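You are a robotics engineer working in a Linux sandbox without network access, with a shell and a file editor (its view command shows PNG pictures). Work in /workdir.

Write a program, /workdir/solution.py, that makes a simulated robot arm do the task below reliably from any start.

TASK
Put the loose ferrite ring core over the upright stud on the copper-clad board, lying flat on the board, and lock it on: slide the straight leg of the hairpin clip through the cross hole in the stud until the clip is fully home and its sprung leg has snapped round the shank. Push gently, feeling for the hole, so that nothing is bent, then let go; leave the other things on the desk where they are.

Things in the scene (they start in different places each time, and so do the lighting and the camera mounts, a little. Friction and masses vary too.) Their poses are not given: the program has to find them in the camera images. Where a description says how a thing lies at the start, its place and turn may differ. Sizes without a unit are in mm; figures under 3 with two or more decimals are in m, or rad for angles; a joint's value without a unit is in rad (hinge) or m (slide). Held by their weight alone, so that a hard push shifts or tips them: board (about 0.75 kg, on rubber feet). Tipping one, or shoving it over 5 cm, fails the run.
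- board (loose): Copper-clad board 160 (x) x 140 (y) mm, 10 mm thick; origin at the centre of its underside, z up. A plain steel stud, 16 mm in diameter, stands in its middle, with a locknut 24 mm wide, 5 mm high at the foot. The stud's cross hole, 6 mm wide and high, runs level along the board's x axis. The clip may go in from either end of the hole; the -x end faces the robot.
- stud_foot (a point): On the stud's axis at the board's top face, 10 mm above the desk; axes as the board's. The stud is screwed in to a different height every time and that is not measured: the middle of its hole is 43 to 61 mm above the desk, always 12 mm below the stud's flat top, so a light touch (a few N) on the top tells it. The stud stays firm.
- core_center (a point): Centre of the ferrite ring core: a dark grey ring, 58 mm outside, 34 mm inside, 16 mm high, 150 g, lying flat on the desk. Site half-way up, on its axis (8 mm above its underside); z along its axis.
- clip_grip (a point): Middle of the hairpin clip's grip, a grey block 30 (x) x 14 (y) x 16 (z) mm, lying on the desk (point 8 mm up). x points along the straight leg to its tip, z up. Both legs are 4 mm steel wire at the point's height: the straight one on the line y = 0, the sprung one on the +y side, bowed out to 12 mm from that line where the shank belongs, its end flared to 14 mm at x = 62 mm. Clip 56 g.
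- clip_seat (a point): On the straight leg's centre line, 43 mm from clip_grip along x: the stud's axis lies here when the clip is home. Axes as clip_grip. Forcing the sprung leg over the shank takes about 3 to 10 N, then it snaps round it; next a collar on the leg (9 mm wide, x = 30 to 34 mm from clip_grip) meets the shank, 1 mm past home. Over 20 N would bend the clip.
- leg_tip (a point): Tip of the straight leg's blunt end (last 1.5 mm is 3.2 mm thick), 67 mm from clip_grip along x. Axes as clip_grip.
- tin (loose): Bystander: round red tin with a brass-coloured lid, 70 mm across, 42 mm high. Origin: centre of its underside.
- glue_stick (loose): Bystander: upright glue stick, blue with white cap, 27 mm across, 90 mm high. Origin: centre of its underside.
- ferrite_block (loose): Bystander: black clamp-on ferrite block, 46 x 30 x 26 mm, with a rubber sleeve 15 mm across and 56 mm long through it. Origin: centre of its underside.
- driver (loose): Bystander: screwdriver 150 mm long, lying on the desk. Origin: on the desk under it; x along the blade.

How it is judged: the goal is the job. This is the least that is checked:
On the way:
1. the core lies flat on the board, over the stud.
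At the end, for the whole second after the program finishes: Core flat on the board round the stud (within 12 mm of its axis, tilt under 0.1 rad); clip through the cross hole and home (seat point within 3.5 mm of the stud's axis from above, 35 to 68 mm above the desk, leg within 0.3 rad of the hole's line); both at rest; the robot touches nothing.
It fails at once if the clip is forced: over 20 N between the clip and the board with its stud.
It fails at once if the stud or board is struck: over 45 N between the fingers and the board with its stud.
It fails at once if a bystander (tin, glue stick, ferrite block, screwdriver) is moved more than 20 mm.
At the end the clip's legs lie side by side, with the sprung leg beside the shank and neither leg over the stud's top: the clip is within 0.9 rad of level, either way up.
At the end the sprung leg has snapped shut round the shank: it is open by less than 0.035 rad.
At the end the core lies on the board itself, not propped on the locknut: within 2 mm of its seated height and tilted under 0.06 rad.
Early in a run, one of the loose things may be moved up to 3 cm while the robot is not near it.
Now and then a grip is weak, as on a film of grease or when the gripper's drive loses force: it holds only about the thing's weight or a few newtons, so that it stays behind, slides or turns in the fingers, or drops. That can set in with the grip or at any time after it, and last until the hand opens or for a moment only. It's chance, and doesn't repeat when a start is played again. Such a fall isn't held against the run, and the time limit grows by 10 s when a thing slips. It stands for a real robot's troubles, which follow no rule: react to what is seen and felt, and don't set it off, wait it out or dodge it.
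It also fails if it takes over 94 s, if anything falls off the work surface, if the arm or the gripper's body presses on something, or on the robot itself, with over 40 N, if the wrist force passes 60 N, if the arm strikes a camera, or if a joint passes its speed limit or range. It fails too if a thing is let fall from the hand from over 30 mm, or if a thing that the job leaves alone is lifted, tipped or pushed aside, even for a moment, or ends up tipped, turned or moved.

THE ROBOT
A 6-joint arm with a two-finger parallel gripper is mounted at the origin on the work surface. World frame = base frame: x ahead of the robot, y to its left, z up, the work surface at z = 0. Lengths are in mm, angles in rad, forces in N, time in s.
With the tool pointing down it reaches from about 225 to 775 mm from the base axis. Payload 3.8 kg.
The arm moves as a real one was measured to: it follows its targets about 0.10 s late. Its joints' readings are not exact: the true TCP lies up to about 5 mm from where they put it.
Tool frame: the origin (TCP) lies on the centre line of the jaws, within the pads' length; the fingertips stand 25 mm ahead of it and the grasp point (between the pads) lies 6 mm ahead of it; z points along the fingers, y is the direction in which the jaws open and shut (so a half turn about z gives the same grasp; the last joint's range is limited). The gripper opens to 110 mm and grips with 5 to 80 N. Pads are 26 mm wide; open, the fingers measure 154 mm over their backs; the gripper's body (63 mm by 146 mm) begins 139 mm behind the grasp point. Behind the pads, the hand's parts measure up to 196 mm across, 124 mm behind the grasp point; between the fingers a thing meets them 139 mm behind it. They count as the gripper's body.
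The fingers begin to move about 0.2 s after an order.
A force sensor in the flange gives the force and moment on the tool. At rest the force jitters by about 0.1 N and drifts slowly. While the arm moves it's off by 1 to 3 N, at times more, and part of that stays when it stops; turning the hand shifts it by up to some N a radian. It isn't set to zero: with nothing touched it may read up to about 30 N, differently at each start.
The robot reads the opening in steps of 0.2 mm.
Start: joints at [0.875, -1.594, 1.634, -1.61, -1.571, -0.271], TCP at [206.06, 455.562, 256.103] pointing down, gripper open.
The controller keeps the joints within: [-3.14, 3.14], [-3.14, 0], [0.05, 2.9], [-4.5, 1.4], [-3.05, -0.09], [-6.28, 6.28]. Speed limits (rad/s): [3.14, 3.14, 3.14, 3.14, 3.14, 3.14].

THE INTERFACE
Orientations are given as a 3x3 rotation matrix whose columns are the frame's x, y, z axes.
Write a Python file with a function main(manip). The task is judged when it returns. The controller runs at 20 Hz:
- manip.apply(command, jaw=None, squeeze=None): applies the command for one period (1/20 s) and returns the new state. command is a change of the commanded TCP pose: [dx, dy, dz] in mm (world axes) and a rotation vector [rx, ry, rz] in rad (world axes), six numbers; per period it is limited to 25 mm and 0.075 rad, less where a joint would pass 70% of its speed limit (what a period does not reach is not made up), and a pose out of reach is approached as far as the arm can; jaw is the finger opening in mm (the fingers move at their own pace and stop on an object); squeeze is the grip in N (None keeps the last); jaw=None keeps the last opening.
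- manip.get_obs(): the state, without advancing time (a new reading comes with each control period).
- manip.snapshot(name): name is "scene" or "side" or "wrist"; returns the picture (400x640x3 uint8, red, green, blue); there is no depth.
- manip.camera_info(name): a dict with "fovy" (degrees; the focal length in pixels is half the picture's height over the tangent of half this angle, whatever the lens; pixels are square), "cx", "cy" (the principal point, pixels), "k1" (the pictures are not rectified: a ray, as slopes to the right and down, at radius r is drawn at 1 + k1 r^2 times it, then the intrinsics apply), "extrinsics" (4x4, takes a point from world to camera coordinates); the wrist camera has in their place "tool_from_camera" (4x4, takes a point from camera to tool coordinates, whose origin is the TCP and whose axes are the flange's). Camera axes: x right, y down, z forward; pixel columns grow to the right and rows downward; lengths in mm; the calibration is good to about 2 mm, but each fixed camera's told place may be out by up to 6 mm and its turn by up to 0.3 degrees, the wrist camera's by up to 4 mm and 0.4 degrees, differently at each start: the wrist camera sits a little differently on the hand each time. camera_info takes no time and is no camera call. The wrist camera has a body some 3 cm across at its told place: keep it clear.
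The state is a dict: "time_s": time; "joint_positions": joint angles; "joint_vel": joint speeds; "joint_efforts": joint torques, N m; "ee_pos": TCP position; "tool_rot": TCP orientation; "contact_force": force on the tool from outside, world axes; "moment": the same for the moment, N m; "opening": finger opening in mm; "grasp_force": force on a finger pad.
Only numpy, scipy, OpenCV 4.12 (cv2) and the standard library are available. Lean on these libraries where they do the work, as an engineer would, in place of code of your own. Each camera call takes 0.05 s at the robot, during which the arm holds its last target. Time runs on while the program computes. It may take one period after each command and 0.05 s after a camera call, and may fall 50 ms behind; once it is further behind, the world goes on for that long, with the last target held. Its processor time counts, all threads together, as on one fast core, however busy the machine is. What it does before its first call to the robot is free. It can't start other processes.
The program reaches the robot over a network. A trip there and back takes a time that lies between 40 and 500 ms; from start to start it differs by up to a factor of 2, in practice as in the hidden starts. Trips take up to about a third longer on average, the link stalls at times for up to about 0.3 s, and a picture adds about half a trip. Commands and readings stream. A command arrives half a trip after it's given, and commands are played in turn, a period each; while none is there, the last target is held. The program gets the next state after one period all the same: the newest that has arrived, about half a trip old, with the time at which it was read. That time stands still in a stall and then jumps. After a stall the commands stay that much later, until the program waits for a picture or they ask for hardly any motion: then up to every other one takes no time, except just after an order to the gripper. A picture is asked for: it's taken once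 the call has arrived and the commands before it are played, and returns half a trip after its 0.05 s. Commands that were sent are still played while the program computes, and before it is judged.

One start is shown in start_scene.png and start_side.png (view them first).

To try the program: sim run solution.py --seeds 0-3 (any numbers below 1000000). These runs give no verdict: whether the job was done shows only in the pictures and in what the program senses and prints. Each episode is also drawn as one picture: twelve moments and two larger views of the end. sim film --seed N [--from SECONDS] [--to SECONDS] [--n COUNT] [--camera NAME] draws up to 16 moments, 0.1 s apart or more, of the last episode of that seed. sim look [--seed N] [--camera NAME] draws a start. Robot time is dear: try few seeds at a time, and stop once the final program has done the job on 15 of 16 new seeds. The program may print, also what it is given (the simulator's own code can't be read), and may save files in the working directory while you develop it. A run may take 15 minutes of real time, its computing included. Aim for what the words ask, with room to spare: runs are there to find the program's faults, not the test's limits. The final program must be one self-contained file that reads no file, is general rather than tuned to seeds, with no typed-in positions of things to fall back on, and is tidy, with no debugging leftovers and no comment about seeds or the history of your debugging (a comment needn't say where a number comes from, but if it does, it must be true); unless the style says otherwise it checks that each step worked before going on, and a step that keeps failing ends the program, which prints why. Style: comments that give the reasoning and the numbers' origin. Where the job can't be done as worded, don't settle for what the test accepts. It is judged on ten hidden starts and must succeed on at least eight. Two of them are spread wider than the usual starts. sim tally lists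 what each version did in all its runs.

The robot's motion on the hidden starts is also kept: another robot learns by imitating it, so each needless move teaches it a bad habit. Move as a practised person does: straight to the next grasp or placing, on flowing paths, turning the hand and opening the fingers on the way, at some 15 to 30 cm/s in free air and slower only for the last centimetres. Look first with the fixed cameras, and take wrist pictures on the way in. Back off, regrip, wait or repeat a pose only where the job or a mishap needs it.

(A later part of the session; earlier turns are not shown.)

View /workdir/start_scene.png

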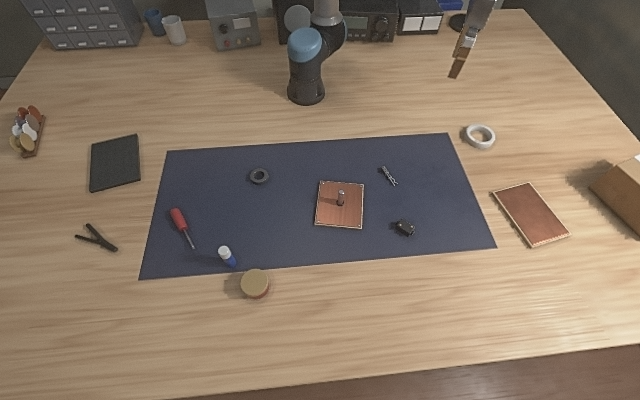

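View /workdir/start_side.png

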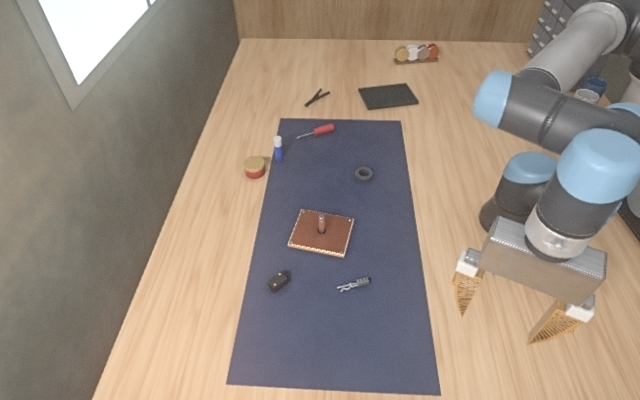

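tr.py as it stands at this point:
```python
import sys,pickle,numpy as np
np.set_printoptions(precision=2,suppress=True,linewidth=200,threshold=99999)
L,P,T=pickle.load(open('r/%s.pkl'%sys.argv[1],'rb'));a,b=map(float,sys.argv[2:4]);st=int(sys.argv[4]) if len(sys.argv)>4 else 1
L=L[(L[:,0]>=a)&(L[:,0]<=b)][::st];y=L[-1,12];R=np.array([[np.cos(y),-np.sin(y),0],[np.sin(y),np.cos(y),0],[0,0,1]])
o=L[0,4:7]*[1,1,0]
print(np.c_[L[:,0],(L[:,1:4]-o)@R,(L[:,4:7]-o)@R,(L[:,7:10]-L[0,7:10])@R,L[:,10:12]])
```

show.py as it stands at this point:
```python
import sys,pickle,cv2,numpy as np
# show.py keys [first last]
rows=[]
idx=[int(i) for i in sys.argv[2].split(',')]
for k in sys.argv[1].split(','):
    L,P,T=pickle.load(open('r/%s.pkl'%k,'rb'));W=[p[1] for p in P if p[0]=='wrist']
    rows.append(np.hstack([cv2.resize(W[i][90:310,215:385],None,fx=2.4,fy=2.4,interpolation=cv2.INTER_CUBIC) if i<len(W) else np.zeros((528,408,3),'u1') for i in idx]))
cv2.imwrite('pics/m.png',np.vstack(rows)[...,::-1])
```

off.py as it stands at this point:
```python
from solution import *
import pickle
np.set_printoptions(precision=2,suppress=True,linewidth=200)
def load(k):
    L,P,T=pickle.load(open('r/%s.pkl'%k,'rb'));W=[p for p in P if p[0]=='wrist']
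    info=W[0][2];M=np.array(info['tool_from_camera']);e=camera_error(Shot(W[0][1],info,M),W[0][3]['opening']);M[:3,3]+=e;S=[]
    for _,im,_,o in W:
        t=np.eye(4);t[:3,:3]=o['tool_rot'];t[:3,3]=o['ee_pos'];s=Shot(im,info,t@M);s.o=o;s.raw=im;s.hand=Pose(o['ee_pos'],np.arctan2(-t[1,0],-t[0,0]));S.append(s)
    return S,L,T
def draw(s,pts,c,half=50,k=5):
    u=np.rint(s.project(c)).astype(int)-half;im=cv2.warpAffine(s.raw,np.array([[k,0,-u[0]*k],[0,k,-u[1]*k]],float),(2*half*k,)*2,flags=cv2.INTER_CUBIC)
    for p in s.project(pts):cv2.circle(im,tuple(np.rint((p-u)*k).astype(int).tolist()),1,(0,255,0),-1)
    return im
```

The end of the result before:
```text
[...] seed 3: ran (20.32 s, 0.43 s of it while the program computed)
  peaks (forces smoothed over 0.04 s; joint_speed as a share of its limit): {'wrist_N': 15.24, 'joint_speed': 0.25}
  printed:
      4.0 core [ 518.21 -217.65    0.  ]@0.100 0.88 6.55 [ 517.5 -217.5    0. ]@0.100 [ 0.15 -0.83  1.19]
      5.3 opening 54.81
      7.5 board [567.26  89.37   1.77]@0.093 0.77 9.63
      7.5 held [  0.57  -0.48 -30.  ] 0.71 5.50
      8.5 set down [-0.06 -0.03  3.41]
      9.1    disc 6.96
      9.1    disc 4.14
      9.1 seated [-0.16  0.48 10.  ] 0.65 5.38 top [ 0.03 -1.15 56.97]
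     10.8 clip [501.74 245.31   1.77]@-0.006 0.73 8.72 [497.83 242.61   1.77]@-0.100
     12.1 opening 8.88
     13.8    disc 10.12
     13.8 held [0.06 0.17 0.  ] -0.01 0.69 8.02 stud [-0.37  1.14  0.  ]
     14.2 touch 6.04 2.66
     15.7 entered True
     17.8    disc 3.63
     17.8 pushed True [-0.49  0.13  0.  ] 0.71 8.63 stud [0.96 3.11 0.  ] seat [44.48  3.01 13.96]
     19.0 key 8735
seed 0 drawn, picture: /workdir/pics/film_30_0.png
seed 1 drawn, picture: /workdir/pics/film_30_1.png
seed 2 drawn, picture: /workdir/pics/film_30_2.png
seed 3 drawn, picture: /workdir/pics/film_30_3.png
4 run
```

```bash
cd /workdir; python3 tr.py 9518 14.5 16.3; python3 tr.py 8735 7.9 9;  python3 tr.py 8735 13.6 17.9;python3 tr.py 7362 17 19.5; python3 tr.py 13813 19.5 22.5; python3 show.py 7362,8735,13813 4,5,6,7
```

View /workdir/pics/m.png

```text
[[ 14.53   0.3   -0.24  99.95   0.     0.   102.87   0.     0.     0.    11.19  60.  ]
 [ 14.58   0.3   -0.24  99.95   0.13  -0.22 101.03   0.21   0.13  -0.93  11.19  60.  ]
 [ 14.82   0.98  -0.19  99.95   0.24  -0.24  99.9   -0.05   0.16   0.17  11.19  60.  ]
 [ 14.88   3.03  -0.04  99.95   0.26  -0.25  99.89   0.     0.08   0.08  11.19  60.  ]
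 [ 14.93   5.68   0.16  99.95   0.32  -0.22  99.91  -0.07  -0.02  -0.12  11.19  60.  ]
 [ 14.97   8.32   0.36  99.95   0.81  -0.19  99.91  -1.02   0.14   0.04  11.19  60.  ]
 [ 15.03  10.97   0.56  99.9    2.16  -0.09  99.92  -0.97  -0.26   0.1   11.19  60.  ]
 [ 15.07  13.48   0.75  99.14   4.27   0.09  99.89  -0.86  -0.29   0.82  11.19  60.  ]
 [ 15.12  14.72   0.84  97.35   6.75   0.27  99.93  -1.31  -0.12   0.44  11.19  60.  ]
 [ 15.18  14.81   0.85  96.45   9.39   0.47  99.85  -0.52   0.02   0.88  11.19  60.  ]
 [ 15.22  14.81   0.85  96.45  11.88   0.65  99.36   0.12   0.21   1.02  11.19  60.  ]
 [ 15.28  14.67   0.85  97.24  13.63   0.77  98.26   0.54  -0.08   0.13  11.19  60.  ]
 [ 15.32  14.25   0.85  99.56  14.36   0.77  97.15  -0.21  -0.13  -0.3   11.19  60.  ]
 [ 15.38  12.59   0.85 101.78  14.54   0.77  96.64   0.03  -0.33  -0.41  11.19  60.  ]
 [ 15.43   9.77   0.85 102.14  14.46   0.78  97.     0.36  -0.05  -0.5   11.19  60.  ]
 [ 15.47   6.91   0.85 102.06  14.1    0.83  98.44   0.08  -0.44  -0.33  11.19  60.  ]
 [ 15.53   4.96   0.85 100.32  13.08   0.83 100.26   0.66  -0.56   0.19  11.19  60.  ]
 [ 15.57   4.81   0.85  97.46  11.09   0.84 101.4    0.93  -0.77   0.85  11.19  60.  ]
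 [ 15.62   4.81   0.85  94.59   8.68   0.86 101.71   1.06   0.76   1.04  11.19  60.  ]
 [ 15.68   4.81   0.85  91.72   6.58   0.93 100.86   0.22   0.44   0.87  11.19  60.  ]
 [ 15.72   4.82   0.85  88.85   5.47   0.94  98.86   0.47   0.56   1.01  11.19  60.  ]
 [ 15.78   5.7    0.85  86.47   5.04   0.92  96.26  -0.32   0.41   0.18  11.19  60.  ]
 [ 15.82   6.81   0.85  86.14   4.89   0.88  93.45  -0.33  -0.15   0.48  11.19  60.  ]
 [ 15.88   7.21   0.85  86.14   4.9    0.85  90.61  -0.42   0.27   0.37  11.19  60.  ]
 [ 15.93   7.61   0.85  86.14   5.35   0.82  88.19  -0.38   0.81  -1.19  11.19  60.  ]
 [ 15.97   8.01   0.85  86.14   6.01   0.81  86.75  -0.28   0.61  -0.28  11.19  60.  ]
 [ 16.02   8.41   0.85  86.14   6.7    0.8   86.25   0.2   -0.18   0.42  11.19  60.  ]
 [ 16.07   8.81   0.85  86.14   7.24   0.82  86.13  -0.08   0.11   0.59  11.19  60.  ]
 [ 16.12   9.21   0.85  86.14   7.69   0.84  86.09  -0.31   0.2    0.21  11.19  60.  ]
 [ 16.18   9.61   0.85  86.14   8.09   0.84  86.09  -1.33  -0.03   0.56  11.19  60.  ]
 [ 16.23  10.01   0.85  86.14   8.33   0.84  86.01  -2.87  -0.02   0.8   11.19  60.  ]]
[[  7.9   22.75   2.57 102.08   0.     0.   120.93   0.     0.     0.    52.11  30.  ]
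 [  7.95  25.13   2.84  92.77   8.15   0.84 116.93   1.52   1.05  -0.11  52.11  30.  ]
 [  8.    25.47   2.87  83.14  15.39   1.64 111.22   1.86   0.57  -0.67  52.11  30.  ]
 [  8.05  25.47   2.87  73.49  20.7    2.2  103.69   3.14   0.15  -0.75  52.11  30.  ]
 [  8.1   25.47   2.87  64.3   23.69   2.57  94.81   3.08   0.64  -1.35  52.11  30.  ]
 [  8.15  25.47   2.87  56.68  24.93   2.76  85.39   2.45   0.7   -1.54  52.11  30.  ]
 [  8.2   25.47   2.87  50.7   25.3    2.85  75.88   0.69   0.13  -2.36  52.11  30.  ]
 [  8.25  25.47   2.87  46.34  25.32   2.88  66.85   1.17   1.35  -2.69  52.11  30.  ]
 [  8.3   25.47   2.87  43.61  25.23   2.91  58.97   0.86   0.85  -1.45  52.11  30.  ]
 [  8.35  25.47   2.87  42.5   25.19   2.92  52.62   2.18   0.59  -2.46  52.11  30.  ]
 [  8.4   25.47   2.87  42.5   25.13   2.92  47.83   1.21  -0.68  -2.46  52.11  30.  ]
 [  8.45  25.47   2.87  42.5   25.12   2.92  44.73   1.27   0.62  -2.95  52.11  30.  ]
 [  8.5   25.47   2.87  42.2   25.41   2.85  43.41  -1.1    1.15  12.76  52.3   30.01]
 [  8.55  25.47   2.87  42.2   25.89   2.8   43.41  -0.82   0.93  12.32  52.3   30.02]
 [  8.6   25.47   2.87  42.2   26.04   2.77  43.36  -0.89   1.35  13.26  52.3   30.02]
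 [  8.65  25.47   2.87  42.2   26.14   2.77  43.33  -1.02   1.36  14.25  52.3   30.02]
 [  8.69  25.47   2.87  42.2   26.16   2.77  43.32  -1.12   1.49  14.16  52.3   30.02]
 [  8.75  25.47   2.87  42.2   26.2    2.77  43.33  -1.07   1.4   14.03  52.3   30.02]
 [  8.8   25.47   2.87  42.2   26.18   2.75  43.32   1.43   1.09   5.43  55.39   2.88]
 [  8.84  25.47   2.87  42.2   25.79   2.81  42.77   1.1    1.16  -1.23  65.81   0.  ]
 [  8.9   25.47   2.87  42.2   25.5    2.87  42.33   1.53   0.88  -1.07  72.95   0.  ]]
[[13.63  0.2  -0.02 86.75  0.    0.   87.47  0.    0.    0.    8.3  60.  ]
 [13.85  0.94  0.07 86.75  0.16 -0.01 86.69 -0.33 -0.2   1.12  8.3  60.  ]
 [13.9   3.17  0.34 86.75  0.15 -0.02 86.69 -0.41  0.    1.04  8.3  60.  ]
 [13.95  5.93  0.69 86.75  0.32  0.07 86.69 -0.61  0.16  1.11  8.3  60.  ]
 [14.    8.68  1.03 86.72  1.16  0.14 86.7  -1.15  0.22  1.13  8.3  60.  ]
 [14.05 11.34  1.36 86.06  2.92  0.35 86.66 -1.96  0.51  1.12  8.3  60.  ]
 [14.1  12.77  1.54 84.22  5.33  0.63 86.72 -1.25  0.33  0.62  8.3  60.  ]
 [14.15 12.87  1.55 83.25  7.98  0.94 86.58 -4.28 -0.1   2.77  8.3  60.  ]
 [14.2  12.87  1.55 83.25 10.01  1.23 85.72 -3.31  0.16  1.15  8.3  60.  ]
 [14.25 12.73  1.55 84.03 11.55  1.42 84.52 -3.21  0.15  0.7   8.3  60.  ]
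 [14.3  12.29  1.55 86.33 12.08  1.56 83.55 -3.48  0.14  0.51  8.3  60.  ]
 [14.35 10.56  1.55 88.48 12.18  1.61 83.26 -3.53 -0.33  0.37  8.3  60.  ]
 [14.4   7.74  1.55 88.79 12.07  1.62 83.97 -2.12 -0.44 -0.65  8.3  60.  ]
 [14.45  4.89  1.55 88.69 11.66  1.54 85.67 -0.58  0.26 -0.22  8.3  60.  ]
 [14.5   3.    1.55 86.9  10.51  1.5  87.44  0.23  0.44  0.86  8.3  60.  ]
 [14.55  2.87  1.55 84.05  8.28  1.52 88.28 -0.46 -0.03  0.68  8.3  60.  ]
 [14.6   2.87  1.55 81.19  5.92  1.53 88.2  -0.79 -0.3   1.14  8.3  60.  ]
 [14.65  2.87  1.55 78.33  4.18  1.55 86.88 -1.01 -0.6   1.18  8.3  60.  ]
 [14.7   2.88  1.55 75.48  3.36  1.56 84.61 -0.88  0.45  1.15  8.3  60.  ]
 [14.75  3.77  1.55 73.11  3.04  1.54 81.92 -0.52  0.64  0.84  8.3  60.  ]
 [14.8   4.87  1.55 72.79  2.93  1.56 79.08 -0.29 -0.76  0.74  8.3  60.  ]
 [14.85  5.27  1.55 72.79  3.08  1.58 76.29 -0.88 -0.8   1.21  8.3  60.  ]
 [14.9   5.67  1.55 72.79  3.6   1.6  74.19 -1.24 -0.31 -0.27  8.3  60.  ]
 [14.95  6.07  1.55 72.79  4.33  1.59 73.2  -0.35  0.17  0.21  8.3  60.  ]
 [15.    6.47  1.55 72.79  4.96  1.57 72.85 -0.71 -0.12  0.35  8.3  60.  ]
 [15.05  6.87  1.55 72.79  5.46  1.56 72.75 -1.17 -0.76  0.41  8.3  60.  ]
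 [15.1   7.27  1.55 72.79  5.9   1.56 72.71 -0.85 -0.66  0.78  8.3  60.  ]
 [15.15  7.67  1.55 72.79  6.32  1.55 72.72 -0.32 -0.3   1.01  8.3  60.  ]
 [15.2   8.07  1.55 72.79  6.73  1.55 72.73 -0.45 -0.45  1.01  8.3  60.  ]
 [15.25  8.47  1.55 72.79  7.14  1.55 72.75 -0.66 -0.16  1.05  8.3  60.  ]
 [15.3   8.87  1.55 72.79  7.53  1.55 72.73 -0.62 -0.33  0.84  8.3  60.  ]
 [15.35  9.27  1.55 72.79  7.93  1.54 72.75 -0.47 -0.11  0.63  8.3  60.  ]
 [15.4   9.67  1.55 72.79  8.35  1.54 72.76 -0.42 -0.18  0.53  8.3  60.  ]
 [15.45 10.07  1.55 72.79  8.73  1.55 72.75 -0.61 -0.51  0.64  8.3  60.  ]
 [15.5  10.47  1.55 72.79  9.13  1.55 72.74 -0.08 -0.15  0.4   8.3  60.  ]
 [15.55 10.87  1.55 72.79  9.54  1.55 72.74 -0.2  -0.36  0.11  8.3  60.  ]
 [15.6  11.27  1.55 72.79  9.94  1.56 72.75 -0.45  0.1   0.24  8.3  60.  ]
 [15.65 11.67  1.55 72.79 10.32  1.57 72.72  0.17  0.06  0.99  8.3  60.  ]
 [15.7  11.87  1.55 72.79 10.74  1.54 72.75  0.42 -0.31  0.63  8.3  60.  ]
 [15.75 12.62  1.55 72.79 11.13  1.56 72.74  0.38 -0.24  0.68  8.3  60.  ]
 [15.8  13.37  1.55 72.79 11.5   1.54 72.76  0.08 -0.43  0.91  8.3  60.  ]
 [15.85 14.12  1.55 72.79 11.8   1.55 72.72 -1.89 -0.33  1.01  8.3  60.  ]
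 [15.9  14.87  1.55 72.79 12.16  1.58 72.6  -4.76 -0.1   1.46  8.3  60.  ]
 [15.95 15.62  1.55 72.79 12.71  1.59 72.53 -3.83 -0.27  1.69  8.3  60.  ]
 [15.99 16.37  1.55 72.79 13.34  1.59 72.52 -3.72 -0.67  1.18  8.3  60.  ]
 [16.05 17.12  1.55 72.79 14.21  1.59 72.52 -4.23 -0.44  0.61  8.3  60.  ]
 [16.1  17.87  1.55 72.79 14.94  1.6  72.51 -4.23 -0.17  0.6   8.3  60.  ]
 [16.15 18.62  1.55 72.79 15.72  1.57 72.54 -4.39 -0.28  1.1   8.3  60.  ]
 [16.2  19.37  1.55 72.79 16.45  1.6  72.53 -4.14 -0.1   1.29  8.3  60.  ]
 [16.25 20.12  1.55 72.79 17.19  1.61 72.51 -4.28 -0.1   1.84  8.3  60.  ]
 [16.3  20.87  1.55 72.79 17.94  1.58 72.51 -4.15 -0.24  1.82  8.3  60.  ]
 [16.35 21.62  1.55 72.79 18.71  1.59 72.53 -4.11 -0.32  1.14  8.3  60.  ]
 [16.4  22.37  1.55 72.79 19.46  1.59 72.53 -4.62 -0.51  1.39  8.3  60.  ]
 [16.45 23.12  1.55 72.79 20.2   1.58 72.53 -4.46 -0.12  1.49  8.3  60.  ]
 [16.5  23.87  1.55 72.79 20.95  1.58 72.51 -4.53 -0.14  1.24  8.3  60.  ]
 [16.55 24.62  1.55 72.79 21.71  1.59 72.54 -4.3  -0.16  0.84  8.3  60.  ]
 [16.6  25.37  1.55 72.79 22.45  1.58 72.51 -4.66  0.44  0.64  8.3  60.  ]
 [16.65 26.12  1.55 72.79 23.19  1.6  72.5  -4.74 -0.03  1.22  8.3  60.  ]
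 [16.7  26.87  1.55 72.79 23.96  1.58 72.52 -4.51 -0.44  1.37  8.3  60.  ]
 [16.75 27.62  1.55 72.79 24.71  1.57 72.53 -4.51 -0.52  0.86  8.3  60.  ]
 [16.8  28.37  1.55 72.79 25.45  1.59 72.51 -4.4  -0.17  0.48  8.3  60.  ]
 [16.85 29.12  1.55 72.79 26.2   1.58 72.51 -4.39 -0.07  0.45  8.3  60.  ]
 [16.9  29.87  1.55 72.79 26.95  1.59 72.52 -4.42  0.34  1.14  8.3  60.  ]
 [16.95 30.62  1.55 72.79 27.69  1.56 72.53 -4.59  0.54  1.43  8.3  60.  ]
 [17.   31.37  1.55 72.79 28.45  1.6  72.52 -4.14  0.19  1.37  8.3  60.  ]
 [17.05 32.12  1.55 72.79 29.2   1.59 72.51 -4.07  0.4   1.42  8.3  60.  ]
 [17.1  32.87  1.55 72.79 29.96  1.59 72.53 -3.74  0.22  1.42  8.3  60.  ]
 [17.14 33.62  1.55 72.79 30.57  1.58 72.52 -3.62  0.56  0.9   8.3  60.  ]
 [17.2  34.37  1.55 72.79 31.45  1.58 72.52 -3.56  0.59  1.35  8.3  60.  ]
 [17.25 35.12  1.55 72.79 32.2   1.58 72.52 -3.77  0.02  0.98  8.3  60.  ]
 [17.3  35.87  1.55 72.79 32.95  1.59 72.51 -3.83 -0.13  1.16  8.3  60.  ]
 [17.35 36.62  1.55 72.79 33.71  1.58 72.52 -4.03  0.13  1.48  8.3  60.  ]
 [17.4  37.37  1.55 72.79 34.45  1.58 72.51 -4.64  0.27  1.09  8.3  60.  ]
 [17.45 38.12  1.55 72.79 35.2   1.6  72.53 -4.08  0.02  0.9   8.3  60.  ]
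 [17.5  38.87  1.55 72.79 35.95  1.58 72.51 -4.23 -0.09  0.87  8.3  60.  ]
 [17.55 38.87  1.55 72.79 36.7   1.58 72.53 -4.24 -0.09  0.85  8.3  60.  ]
 [17.6  38.87  1.55 72.79 37.47  1.58 72.54 -3.88  0.1   1.24  8.3  60.  ]
 [17.82 38.87  1.55 72.79 38.39  1.59 72.5  -3.93  0.11  1.36  8.3  60.  ]
 [17.87 38.87  1.55 72.79 38.41  1.59 72.51 -3.96 -0.04  1.21  8.3  60.  ]]
[[17.03  1.67  0.02 77.19  0.    0.   77.15  0.    0.    0.   11.19 60.  ]
 [17.08  2.42  0.02 77.19  0.4   0.02 77.17 -0.56  0.58  0.72 11.19 60.  ]
 [17.13  3.17  0.02 77.19  0.78  0.   77.15 -0.53  0.16  0.37 11.19 60.  ]
 [17.18  3.92  0.02 77.19  1.18  0.02 77.15 -0.88 -0.11  0.41 11.19 60.  ]
 [17.23  4.67  0.02 77.19  1.51  0.01 77.14 -0.76  0.5   0.42 11.19 60.  ]
 [17.28  5.42  0.02 77.19  2.05  0.01 77.14 -0.58  0.25  0.78 11.19 60.  ]
 [17.33  6.17  0.02 77.19  2.73  0.03 77.17 -0.95  0.63  0.87 11.19 60.  ]
 [17.38  6.92  0.02 77.19  3.44  0.01 77.16 -0.96  0.54  0.83 11.19 60.  ]
 [17.43  7.67  0.02 77.19  4.19  0.02 77.17 -0.57  0.17  0.21 11.19 60.  ]
 [17.48  8.42  0.02 77.19  4.95  0.02 77.17 -0.21  0.29 -0.   11.19 60.  ]
 [17.53  9.17  0.02 77.19  5.68  0.02 77.15 -0.24  0.64  0.55 11.19 60.  ]
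 [17.58  9.92  0.02 77.19  6.44  0.01 77.16 -0.14  0.11  0.82 11.19 60.  ]
 [17.63 10.67  0.02 77.19  7.19  0.01 77.16 -0.23 -0.04  0.9  11.19 60.  ]
 [17.68 11.42  0.02 77.19  7.93  0.01 77.15 -0.5   0.2   0.49 11.19 60.  ]
 [17.73 12.17  0.02 77.19  8.7   0.01 77.17 -0.54  0.12  0.6  11.19 60.  ]
 [17.78 12.92  0.02 77.19  9.45  0.02 77.17 -1.07  0.24  0.82 11.19 60.  ]
 [17.83 13.67  0.02 77.19 10.19  0.01 77.15 -0.55  0.5   0.95 11.19 60.  ]
 [17.88 14.42  0.02 77.19 10.93  0.03 77.16 -0.99  0.54  0.69 11.19 60.  ]
 [17.93 15.17  0.02 77.19 11.61  0.07 77.13 -1.62  0.66  0.78 11.19 60.  ]
 [17.98 15.92  0.02 77.19 12.26  0.12 77.08 -2.38  1.7   1.1  11.19 60.  ]
 [18.03 16.67  0.02 77.19 12.95  0.19 77.07 -1.69  1.39  1.26 11.19 60.01]
 [18.08 17.42  0.02 77.19 13.75  0.22 77.08 -1.35  2.4   1.41 11.19 60.01]
 [18.13 18.17  0.02 77.19 14.42  0.27 77.07 -3.05  2.86  1.13 11.19 60.01]
 [18.18 18.92  0.02 77.19 15.06  0.3  77.02 -2.54  3.16  1.16 11.19 60.01]
 [18.23 19.67  0.02 77.19 15.86  0.36 77.05 -1.48  3.69  1.28 11.19 60.01]
 [18.28 20.42  0.02 77.19 16.75  0.41 77.13 -1.95  3.96  1.55 11.19 60.01]
 [18.33 21.17  0.02 77.19 17.3   0.41 77.03 -4.35  3.79  0.94 11.19 60.01]
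 [18.38 21.92  0.02 77.19 17.89  0.43 76.96 -4.29  3.13  1.36 11.19 60.01]
 [18.43 22.67  0.02 77.19 18.61  0.36 76.92 -4.35  2.95  1.45 11.19 60.01]
 [18.48 23.42  0.02 77.19 19.44  0.36 76.97 -2.27  3.32  0.59 11.19 60.01]
 [18.53 24.17  0.02 77.19 20.43  0.37 77.08 -1.36  3.22  0.16 11.19 60.01]
 [18.58 24.92  0.02 77.19 21.37  0.35 77.16 -0.47  3.41  0.56 11.19 60.01]
 [18.63 25.67  0.02 77.19 22.23  0.36 77.24  0.39  2.99  0.58 11.19 60.01]
 [18.68 26.42  0.02 77.19 23.05  0.33 77.27  1.38  2.48  0.99 11.19 60.01]
 [18.73 27.17  0.02 77.19 23.78  0.3  77.27 -0.23  2.73  0.68 11.19 60.01]
 [18.78 27.92  0.02 77.19 24.44  0.28 77.21 -0.14  3.06  0.84 11.19 60.01]
 [18.83 28.67  0.02 77.19 25.24  0.27 77.22  0.4   2.65  0.96 11.19 60.  ]
 [18.88 28.67  0.02 77.19 26.02  0.21 77.23 -0.03  2.01  0.59 11.19 60.  ]
 [18.93 28.67  0.02 77.19 26.7   0.19 77.2  -0.34  1.79  0.98 11.19 60.  ]
 [18.97 28.67  0.02 77.19 27.22  0.16 77.21 -0.51  1.97  0.61 11.19 60.  ]
 [19.43 28.67  0.02 77.19 28.63  0.03 77.15 -0.83  0.49  0.7  11.19 60.  ]
 [19.48 28.67  0.02 77.19 28.65  0.   77.15 -0.96  0.59  0.56 11.19 60.  ]]
[[19.65  0.71 -0.04 71.66  0.    0.   70.69  0.    0.    0.   11.39 60.  ]
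 [19.7   0.96 -0.04 71.95 -0.   -0.01 70.68 -0.12 -0.06  0.1  11.39 60.  ]
 [19.75  1.21 -0.04 71.66 -0.03  0.01 70.65 -0.19  0.02  0.01 11.39 60.  ]
 [19.8   1.46 -0.04 70.95 -0.03  0.03 70.8  -0.27 -0.4  -0.55 11.39 60.  ]
 [19.85  1.71 -0.04 70.24  0.16  0.04 71.15 -0.08 -0.07 -0.81 11.39 60.  ]
 [19.9   1.96 -0.04 69.95  0.44  0.02 71.39  0.12  0.21 -0.81 11.39 60.  ]
 [19.95  2.21 -0.04 70.24  0.71 -0.02 71.26 -0.18  0.28  0.39 11.39 60.  ]
 [20.    2.46 -0.04 70.95  0.99 -0.   70.81  0.02  0.53  0.51 11.39 60.  ]
 [20.05  2.71 -0.04 71.66  1.24 -0.   70.29 -0.18  0.55  0.32 11.39 60.  ]
 [20.1   2.96 -0.04 71.95  1.46  0.01 69.99 -0.07  0.56 -0.28 11.39 60.  ]
 [20.15  3.21 -0.04 71.66  1.65  0.04 70.1   0.07  0.57 -0.35 11.39 60.  ]
 [20.2   3.46 -0.04 70.95  1.93  0.03 70.56  1.35  0.95 -0.34 11.39 60.  ]
 [20.25  3.71 -0.04 70.24  2.31  0.01 71.17  1.74  0.67 -0.44 11.39 60.  ]
 [20.3   3.96 -0.04 69.95  2.67  0.02 71.5   1.83  0.78 -0.64 11.39 60.  ]
 [20.35  4.21 -0.04 70.24  3.03 -0.02 71.44  2.54  0.81  0.06 11.39 60.  ]
 [20.4   4.46 -0.04 70.95  3.33 -0.01 70.99  2.79  0.82  0.22 11.39 60.  ]
 [20.44  4.71 -0.04 71.66  3.59 -0.02 70.57  3.95  0.68 -0.05 11.39 60.  ]
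 [20.5   4.96 -0.04 71.95  3.85  0.   70.19  3.77  0.31 -0.4  11.39 60.  ]
 [20.55  5.21 -0.04 71.66  4.02  0.03 70.28  3.42  0.02 -0.84 11.39 60.  ]
 [20.6   5.46 -0.04 70.95  4.32  0.02 70.75  3.57  0.13 -0.75 11.39 60.  ]
 [20.65  5.71 -0.04 70.24  4.6   0.02 71.3   3.94 -0.07 -0.32 11.39 60.  ]
 [20.7   5.96 -0.04 69.95  4.95 -0.01 71.64  4.21  0.13  0.73 11.39 60.  ]
 [20.75  6.21 -0.04 70.24  5.29 -0.05 71.56  4.08  0.13  0.94 11.39 60.  ]
 [20.8   6.46 -0.04 70.95  5.63 -0.07 71.17  4.63 -0.2   1.17 11.39 60.  ]
 [20.85  6.71 -0.04 71.66  5.86 -0.07 70.63  4.19  0.    0.57 11.39 60.  ]
 [20.9   6.96 -0.04 71.95  6.01 -0.06 70.29  3.78 -0.45 -0.13 11.39 60.  ]
 [20.94  7.21 -0.04 71.66  6.11 -0.03 70.33  3.71  0.12 -0.65 11.39 60.  ]
 [21.    7.46 -0.04 70.95  6.34 -0.03 70.79  3.74  0.19 -0.46 11.39 60.  ]
 [21.05  7.71 -0.04 70.24  6.58 -0.07 71.33  3.23 -0.05 -0.22 11.39 60.  ]
 [21.1   7.96 -0.04 69.95  6.87 -0.07 71.64  3.16 -0.17  0.23 11.39 60.  ]
 [21.15  8.21 -0.04 70.24  7.17 -0.06 71.53  3.5  -0.22 -0.06 11.39 60.  ]
 [21.2   8.46 -0.04 70.95  7.47 -0.09 71.09  4.2  -0.04  0.18 11.39 60.  ]
 [21.25  8.71 -0.04 71.66  7.71 -0.1  70.54  4.   -0.21  0.08 11.39 60.  ]
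 [21.3   8.96 -0.04 71.95  7.93 -0.09 70.25  4.04  0.2   0.15 11.39 60.  ]
 [21.35  9.21 -0.04 71.66  8.08 -0.06 70.32  3.77  0.17 -0.56 11.39 60.  ]
 [21.4   9.46 -0.04 70.95  8.34 -0.09 70.8   3.88 -0.09 -0.25 11.39 60.  ]
 [21.45  9.71 -0.04 70.24  8.65 -0.1  71.37  3.72 -0.01  0.12 11.39 60.  ]
 [21.5   9.96 -0.04 69.95  8.9  -0.12 71.67  3.05  0.41  0.53 11.39 60.  ]
 [21.55 10.21 -0.04 70.24  9.19 -0.15 71.57  3.54  0.44  0.94 11.39 60.  ]
 [21.6  10.46 -0.04 70.95  9.42 -0.15 71.07  3.27 -0.23  0.64 11.39 60.  ]
 [21.65 10.71 -0.04 71.66  9.63 -0.12 70.48  3.52  0.    0.53 11.39 60.  ]
 [21.7  10.96 -0.04 71.95  9.84 -0.14 70.21  3.06 -0.33  0.41 11.39 60.  ]
 [21.75 11.21 -0.04 71.66 10.02 -0.11 70.3   3.23 -0.36 -0.1  11.39 60.  ]
 [21.8  11.46 -0.04 70.95 10.29 -0.1  70.77  3.74 -0.21  0.22 11.39 60.  ]
 [21.85 11.71 -0.04 70.24 10.58 -0.15 71.35  3.48 -0.17  0.56 11.39 60.  ]
 [21.9  11.96 -0.04 69.95 10.88 -0.17 71.67  3.03 -0.01  0.73 11.39 60.  ]
 [21.95 11.96 -0.04 69.95 11.16 -0.18 71.56  3.08 -0.24  0.29 11.39 60.  ]
 [22.   11.96 -0.04 69.95 11.41 -0.19 71.07  3.09 -0.36  0.12 11.39 60.  ]
 [22.29 11.96 -0.04 69.95 11.91 -0.17 69.92  3.31 -0.5   0.64 11.39 60.  ]
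 [22.34 11.96 -0.04 69.95 11.92 -0.18 69.93  3.38 -0.42  0.56 11.39 60.  ]
 [22.39 11.96 -0.04 69.95 11.93 -0.16 69.94  3.33 -0.51  0.6  11.39 60.  ]
 [22.44 11.96 -0.04 69.95 11.91 -0.17 69.94  3.38 -0.49  0.56 11.39 60.  ]
 [22.49 11.96 -0.04 69.95 11.93 -0.18 69.95  3.32 -0.4   0.7  11.39 60.  ]]
```

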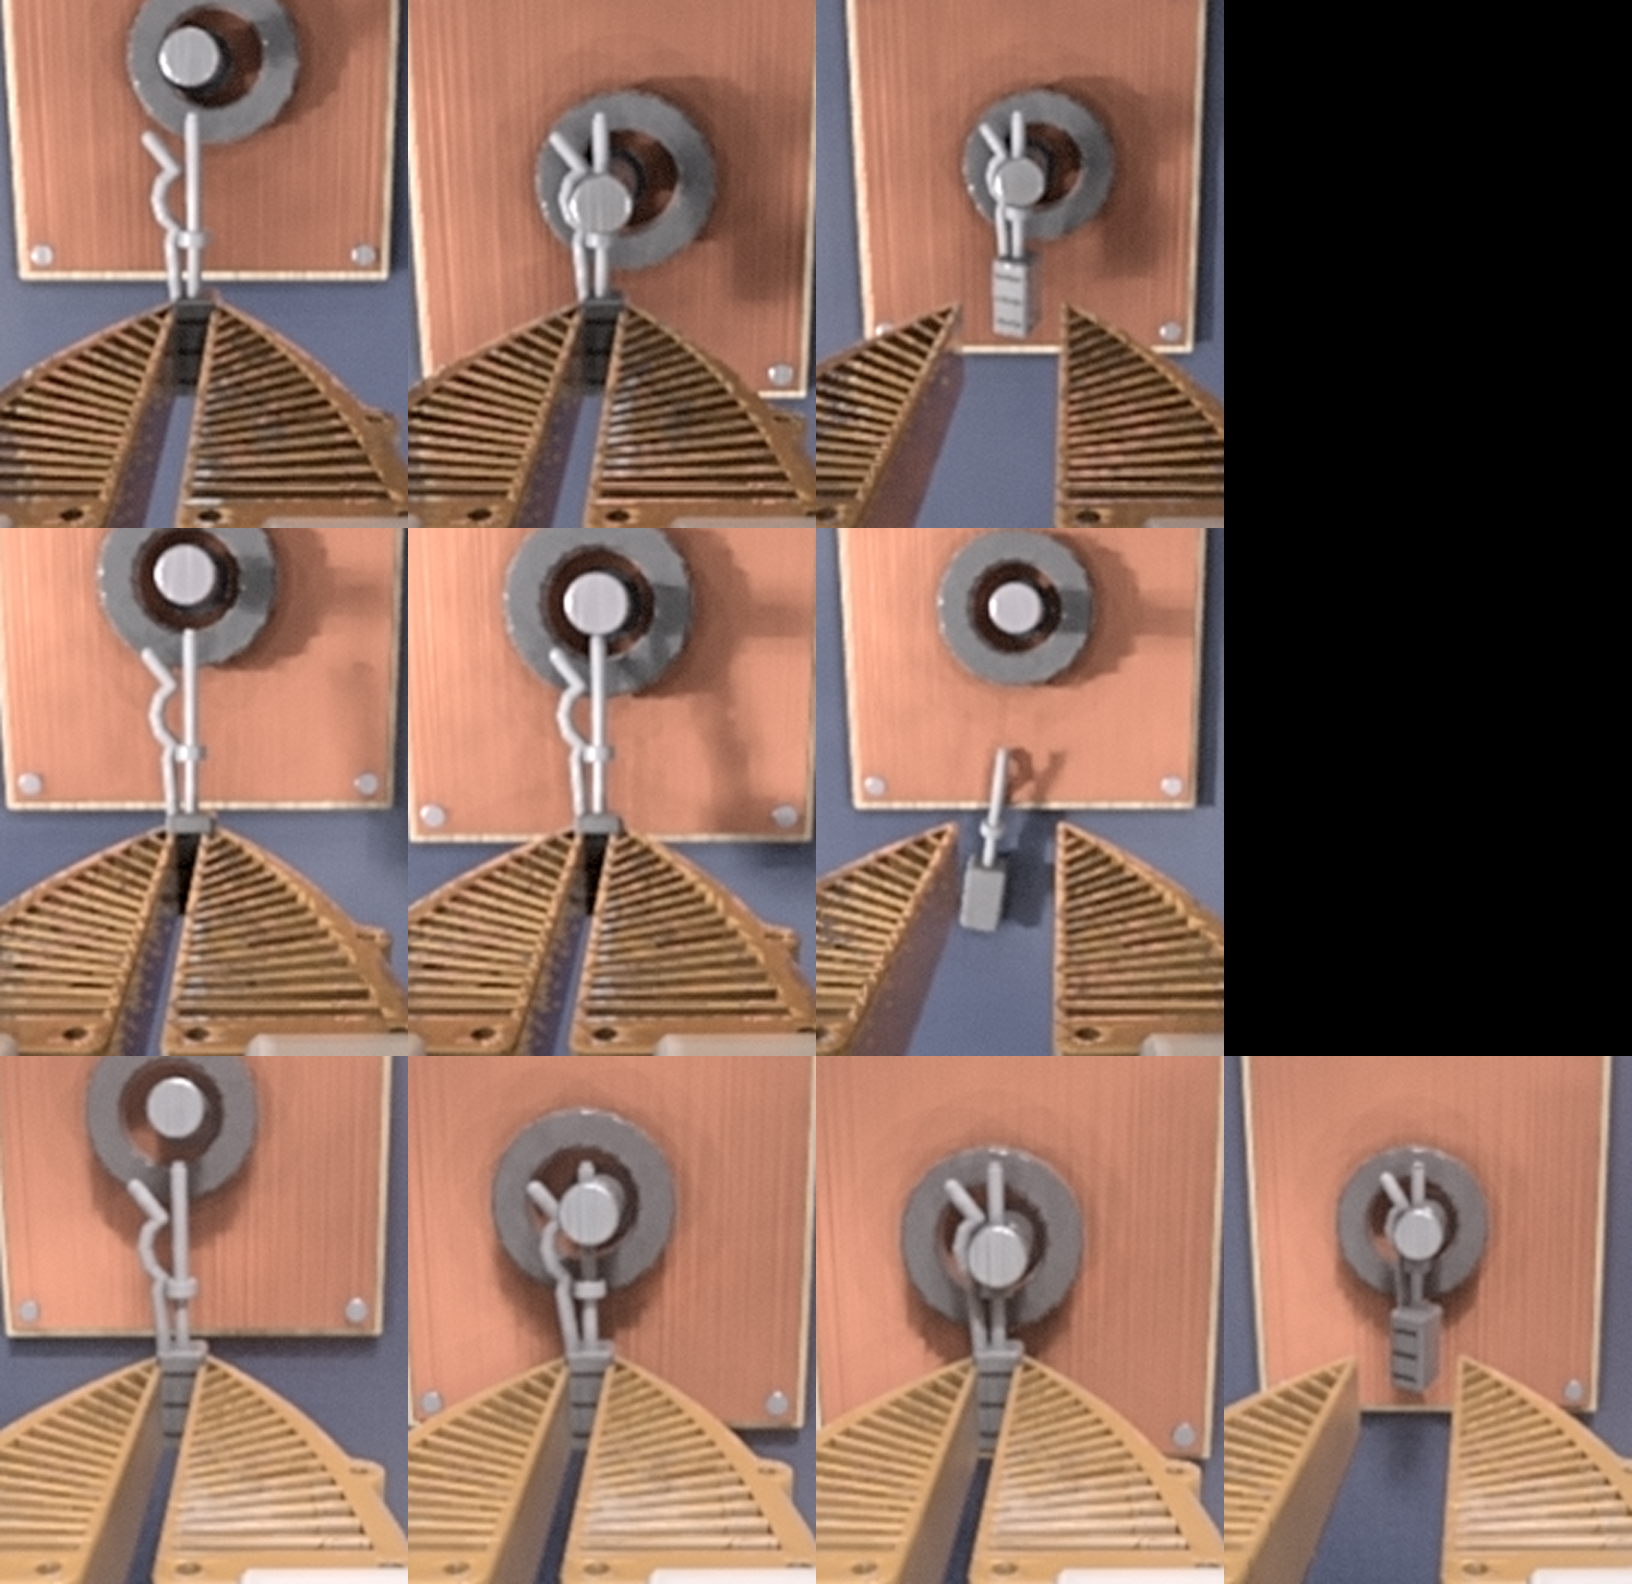

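```bash
cd /workdir; cat > op.py <<'E'
import sys,pickle,numpy as np
for k in sys.argv[1].split(','):
    L,P,T=pickle.load(open('r/%s.pkl'%k,'rb'));print(k)
    print(' '.join('%.1f:%.1f/%.0fN/z%.0f'%(l[0],l[10],l[11],l[6]) for l,m in zip(L[1:],L) if l[11]>.5 and (abs(l[10]-m[10])>.1 or abs(l[11]-m[11])>3)))
E
python3 op.py 9518,13813,7362,8735; python3 tr.py 8735 11.6 12.6;python3 tr.py 7362 11.6 12.4; python3 -c "
from off import *
I=[]
for k in ('8735','7362','13813'):
    S,L,T=load(k);I.append(np.hstack([cv2.resize(S[i].raw[170:300,235:365],None,fx=4.5,fy=4.5,interpolation=cv2.INTER_CUBIC) for i in (1,4,5)]))
cv2.imwrite('pics/m.png',np.vstack(I)[...,::-1])"; sim film --seed 3 --from 11.5 --to 14.3 --n 8 --camera wrist
```

View /workdir/pics/m.png

```text
9518
5.2:55.2/30N/z30 9.3:55.8/17N/z40 12.8:11.2/60N/z31
13813
3.9:54.4/30N/z30 9.1:56.2/1N/z51 12.1:13.3/4N/z30 12.1:11.4/60N/z30
7362
4.3:54.2/30N/z30 8.6:54.8/13N/z40 12.0:11.2/60N/z31 19.7:12.9/5N/z77
8735
5.1:59.1/1N/z30 5.2:54.8/30N/z30 6.3:53.5/22N/z130 6.4:52.7/32N/z130 6.4:52.1/30N/z130 8.5:52.3/30N/z43 8.8:55.4/3N/z43 11.9:13.3/4N/z30 12.0:9.1/60N/z30 12.0:8.9/60N/z30 13.3:10.8/25N/z117 13.4:13.1/6N/z110 13.4:9.7/59N/z103 13.5:8.3/60N/z97 18.1:11.4/10N/z73
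[[ 11.63   0.25   0.07  29.77   0.     0.    34.59   0.     0.     0.    29.91   0.  ]
 [ 11.68   0.25   0.07  29.77   0.04  -0.01  31.81   0.09   0.39  -0.79  29.91   0.  ]
 [ 11.73   0.25   0.07  29.77   0.03   0.01  30.34  -0.03   0.4   -0.59  29.91   0.  ]
 [ 11.78   0.25   0.07  29.77   0.1    0.02  29.84  -0.39   0.14   0.08  29.91   0.  ]
 [ 11.83   0.25   0.07  29.77   0.17   0.05  29.75  -0.15   0.14   0.23  29.91   0.  ]
 [ 11.88   0.25   0.07  29.77   0.22   0.05  29.72  -0.     0.26   0.38  28.37   0.  ]
 [ 11.93   0.25   0.07  29.77   0.25   0.03  29.76   0.49   0.05  -0.25  13.32   4.05]
 [ 11.98   0.25   0.07  29.77   0.25   0.07  29.76   0.44   0.63   0.21   9.07  60.02]
 [ 12.03   0.25   0.07  29.77   0.25   0.09  29.77   0.24   0.41   0.19   8.88  60.  ]
 [ 12.08   0.25   0.07  29.77   0.25   0.07  29.76   0.18   0.54   0.2    8.88  60.  ]
 [ 12.13   0.25   0.07  30.87   0.25   0.06  29.75   0.24   0.53   0.19   8.88  60.  ]
 [ 12.18   0.25   0.07  33.3    0.25   0.08  29.77   0.13   0.46   0.21   8.88  60.  ]
 [ 12.23   0.25   0.07  37.65   0.16   0.02  29.95   0.11   0.1   -0.47   8.88  60.  ]
 [ 12.28   0.25   0.07  43.77   0.08   0.01  30.9    0.18   0.58  -0.62   8.88  60.  ]
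 [ 12.33   0.25   0.07  51.63   0.01  -0.02  33.15   0.42   0.04  -1.28   8.88  60.  ]
 [ 12.38   0.25   0.07  61.25  -0.03  -0.02  37.02   0.16   0.96  -1.31   8.88  60.  ]
 [ 12.43   0.25   0.07  72.62  -0.04  -0.03  42.63  -0.14   0.86  -2.26   8.88  60.  ]
 [ 12.47   0.23  -0.11  85.73  -0.04  -0.01  48.65  -0.6   -0.12  -1.94   8.88  60.  ]
 [ 12.53   0.03  -2.28  99.34   0.02   0.01  59.16   0.24  -0.25  -1.04   8.88  60.  ]
 [ 12.58  -0.4   -6.99 110.54   0.08  -0.05  70.04   0.2    0.71  -2.57   8.88  60.  ]]
[[11.62  0.23 -0.1  31.16  0.    0.   42.27  0.    0.    0.   29.91  0.  ]
 [11.68  0.23 -0.1  31.16 -0.02  0.02 37.23 -1.78 -0.77  0.09 29.91  0.  ]
 [11.72  0.23 -0.1  31.16  0.    0.01 33.95 -0.68  0.1   1.38 29.91  0.  ]
 [11.78  0.23 -0.1  31.16  0.04  0.   32.09 -0.42 -0.15  1.38 29.91  0.  ]
 [11.82  0.23 -0.1  31.16  0.06 -0.02 31.36 -0.61 -0.54  1.81 29.91  0.  ]
 [11.88  0.23 -0.1  31.16  0.14 -0.06 31.16 -0.37 -0.24  2.   29.91  0.  ]
 [11.93  0.23 -0.1  31.16  0.21 -0.1  31.16 -0.56 -0.36  2.12 29.53  0.  ]
 [11.97  0.23 -0.1  31.16  0.21 -0.08 31.13 -0.33 -0.28  2.16 18.34  0.  ]
 [12.03  0.23 -0.1  31.16  0.22 -0.1  31.14 -0.5  -0.3   1.88 11.19 60.01]
 [12.07  0.23 -0.1  31.16  0.24 -0.1  31.17 -0.54 -0.39  1.72 11.19 60.01]
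 [12.12  0.23 -0.1  31.16  0.24 -0.1  31.16 -0.45 -0.41  1.91 11.19 60.01]
 [12.18  0.23 -0.1  32.33  0.24 -0.11 31.16 -0.4  -0.21  1.83 11.19 60.01]
 [12.22  0.23 -0.1  34.63  0.23 -0.09 31.15 -0.46 -0.4   1.67 11.19 60.01]
 [12.28  0.23 -0.1  38.92  0.23 -0.1  31.15 -0.57 -0.4   1.88 11.19 60.01]
 [12.32  0.23 -0.1  44.95  0.16 -0.06 31.24 -0.56 -0.45  0.94 11.19 60.01]
 [12.38  0.23 -0.1  52.7   0.1  -0.04 31.9  -0.66 -0.11  0.5  11.19 60.01]]
picture: /workdir/pics/part_0_3.png
```

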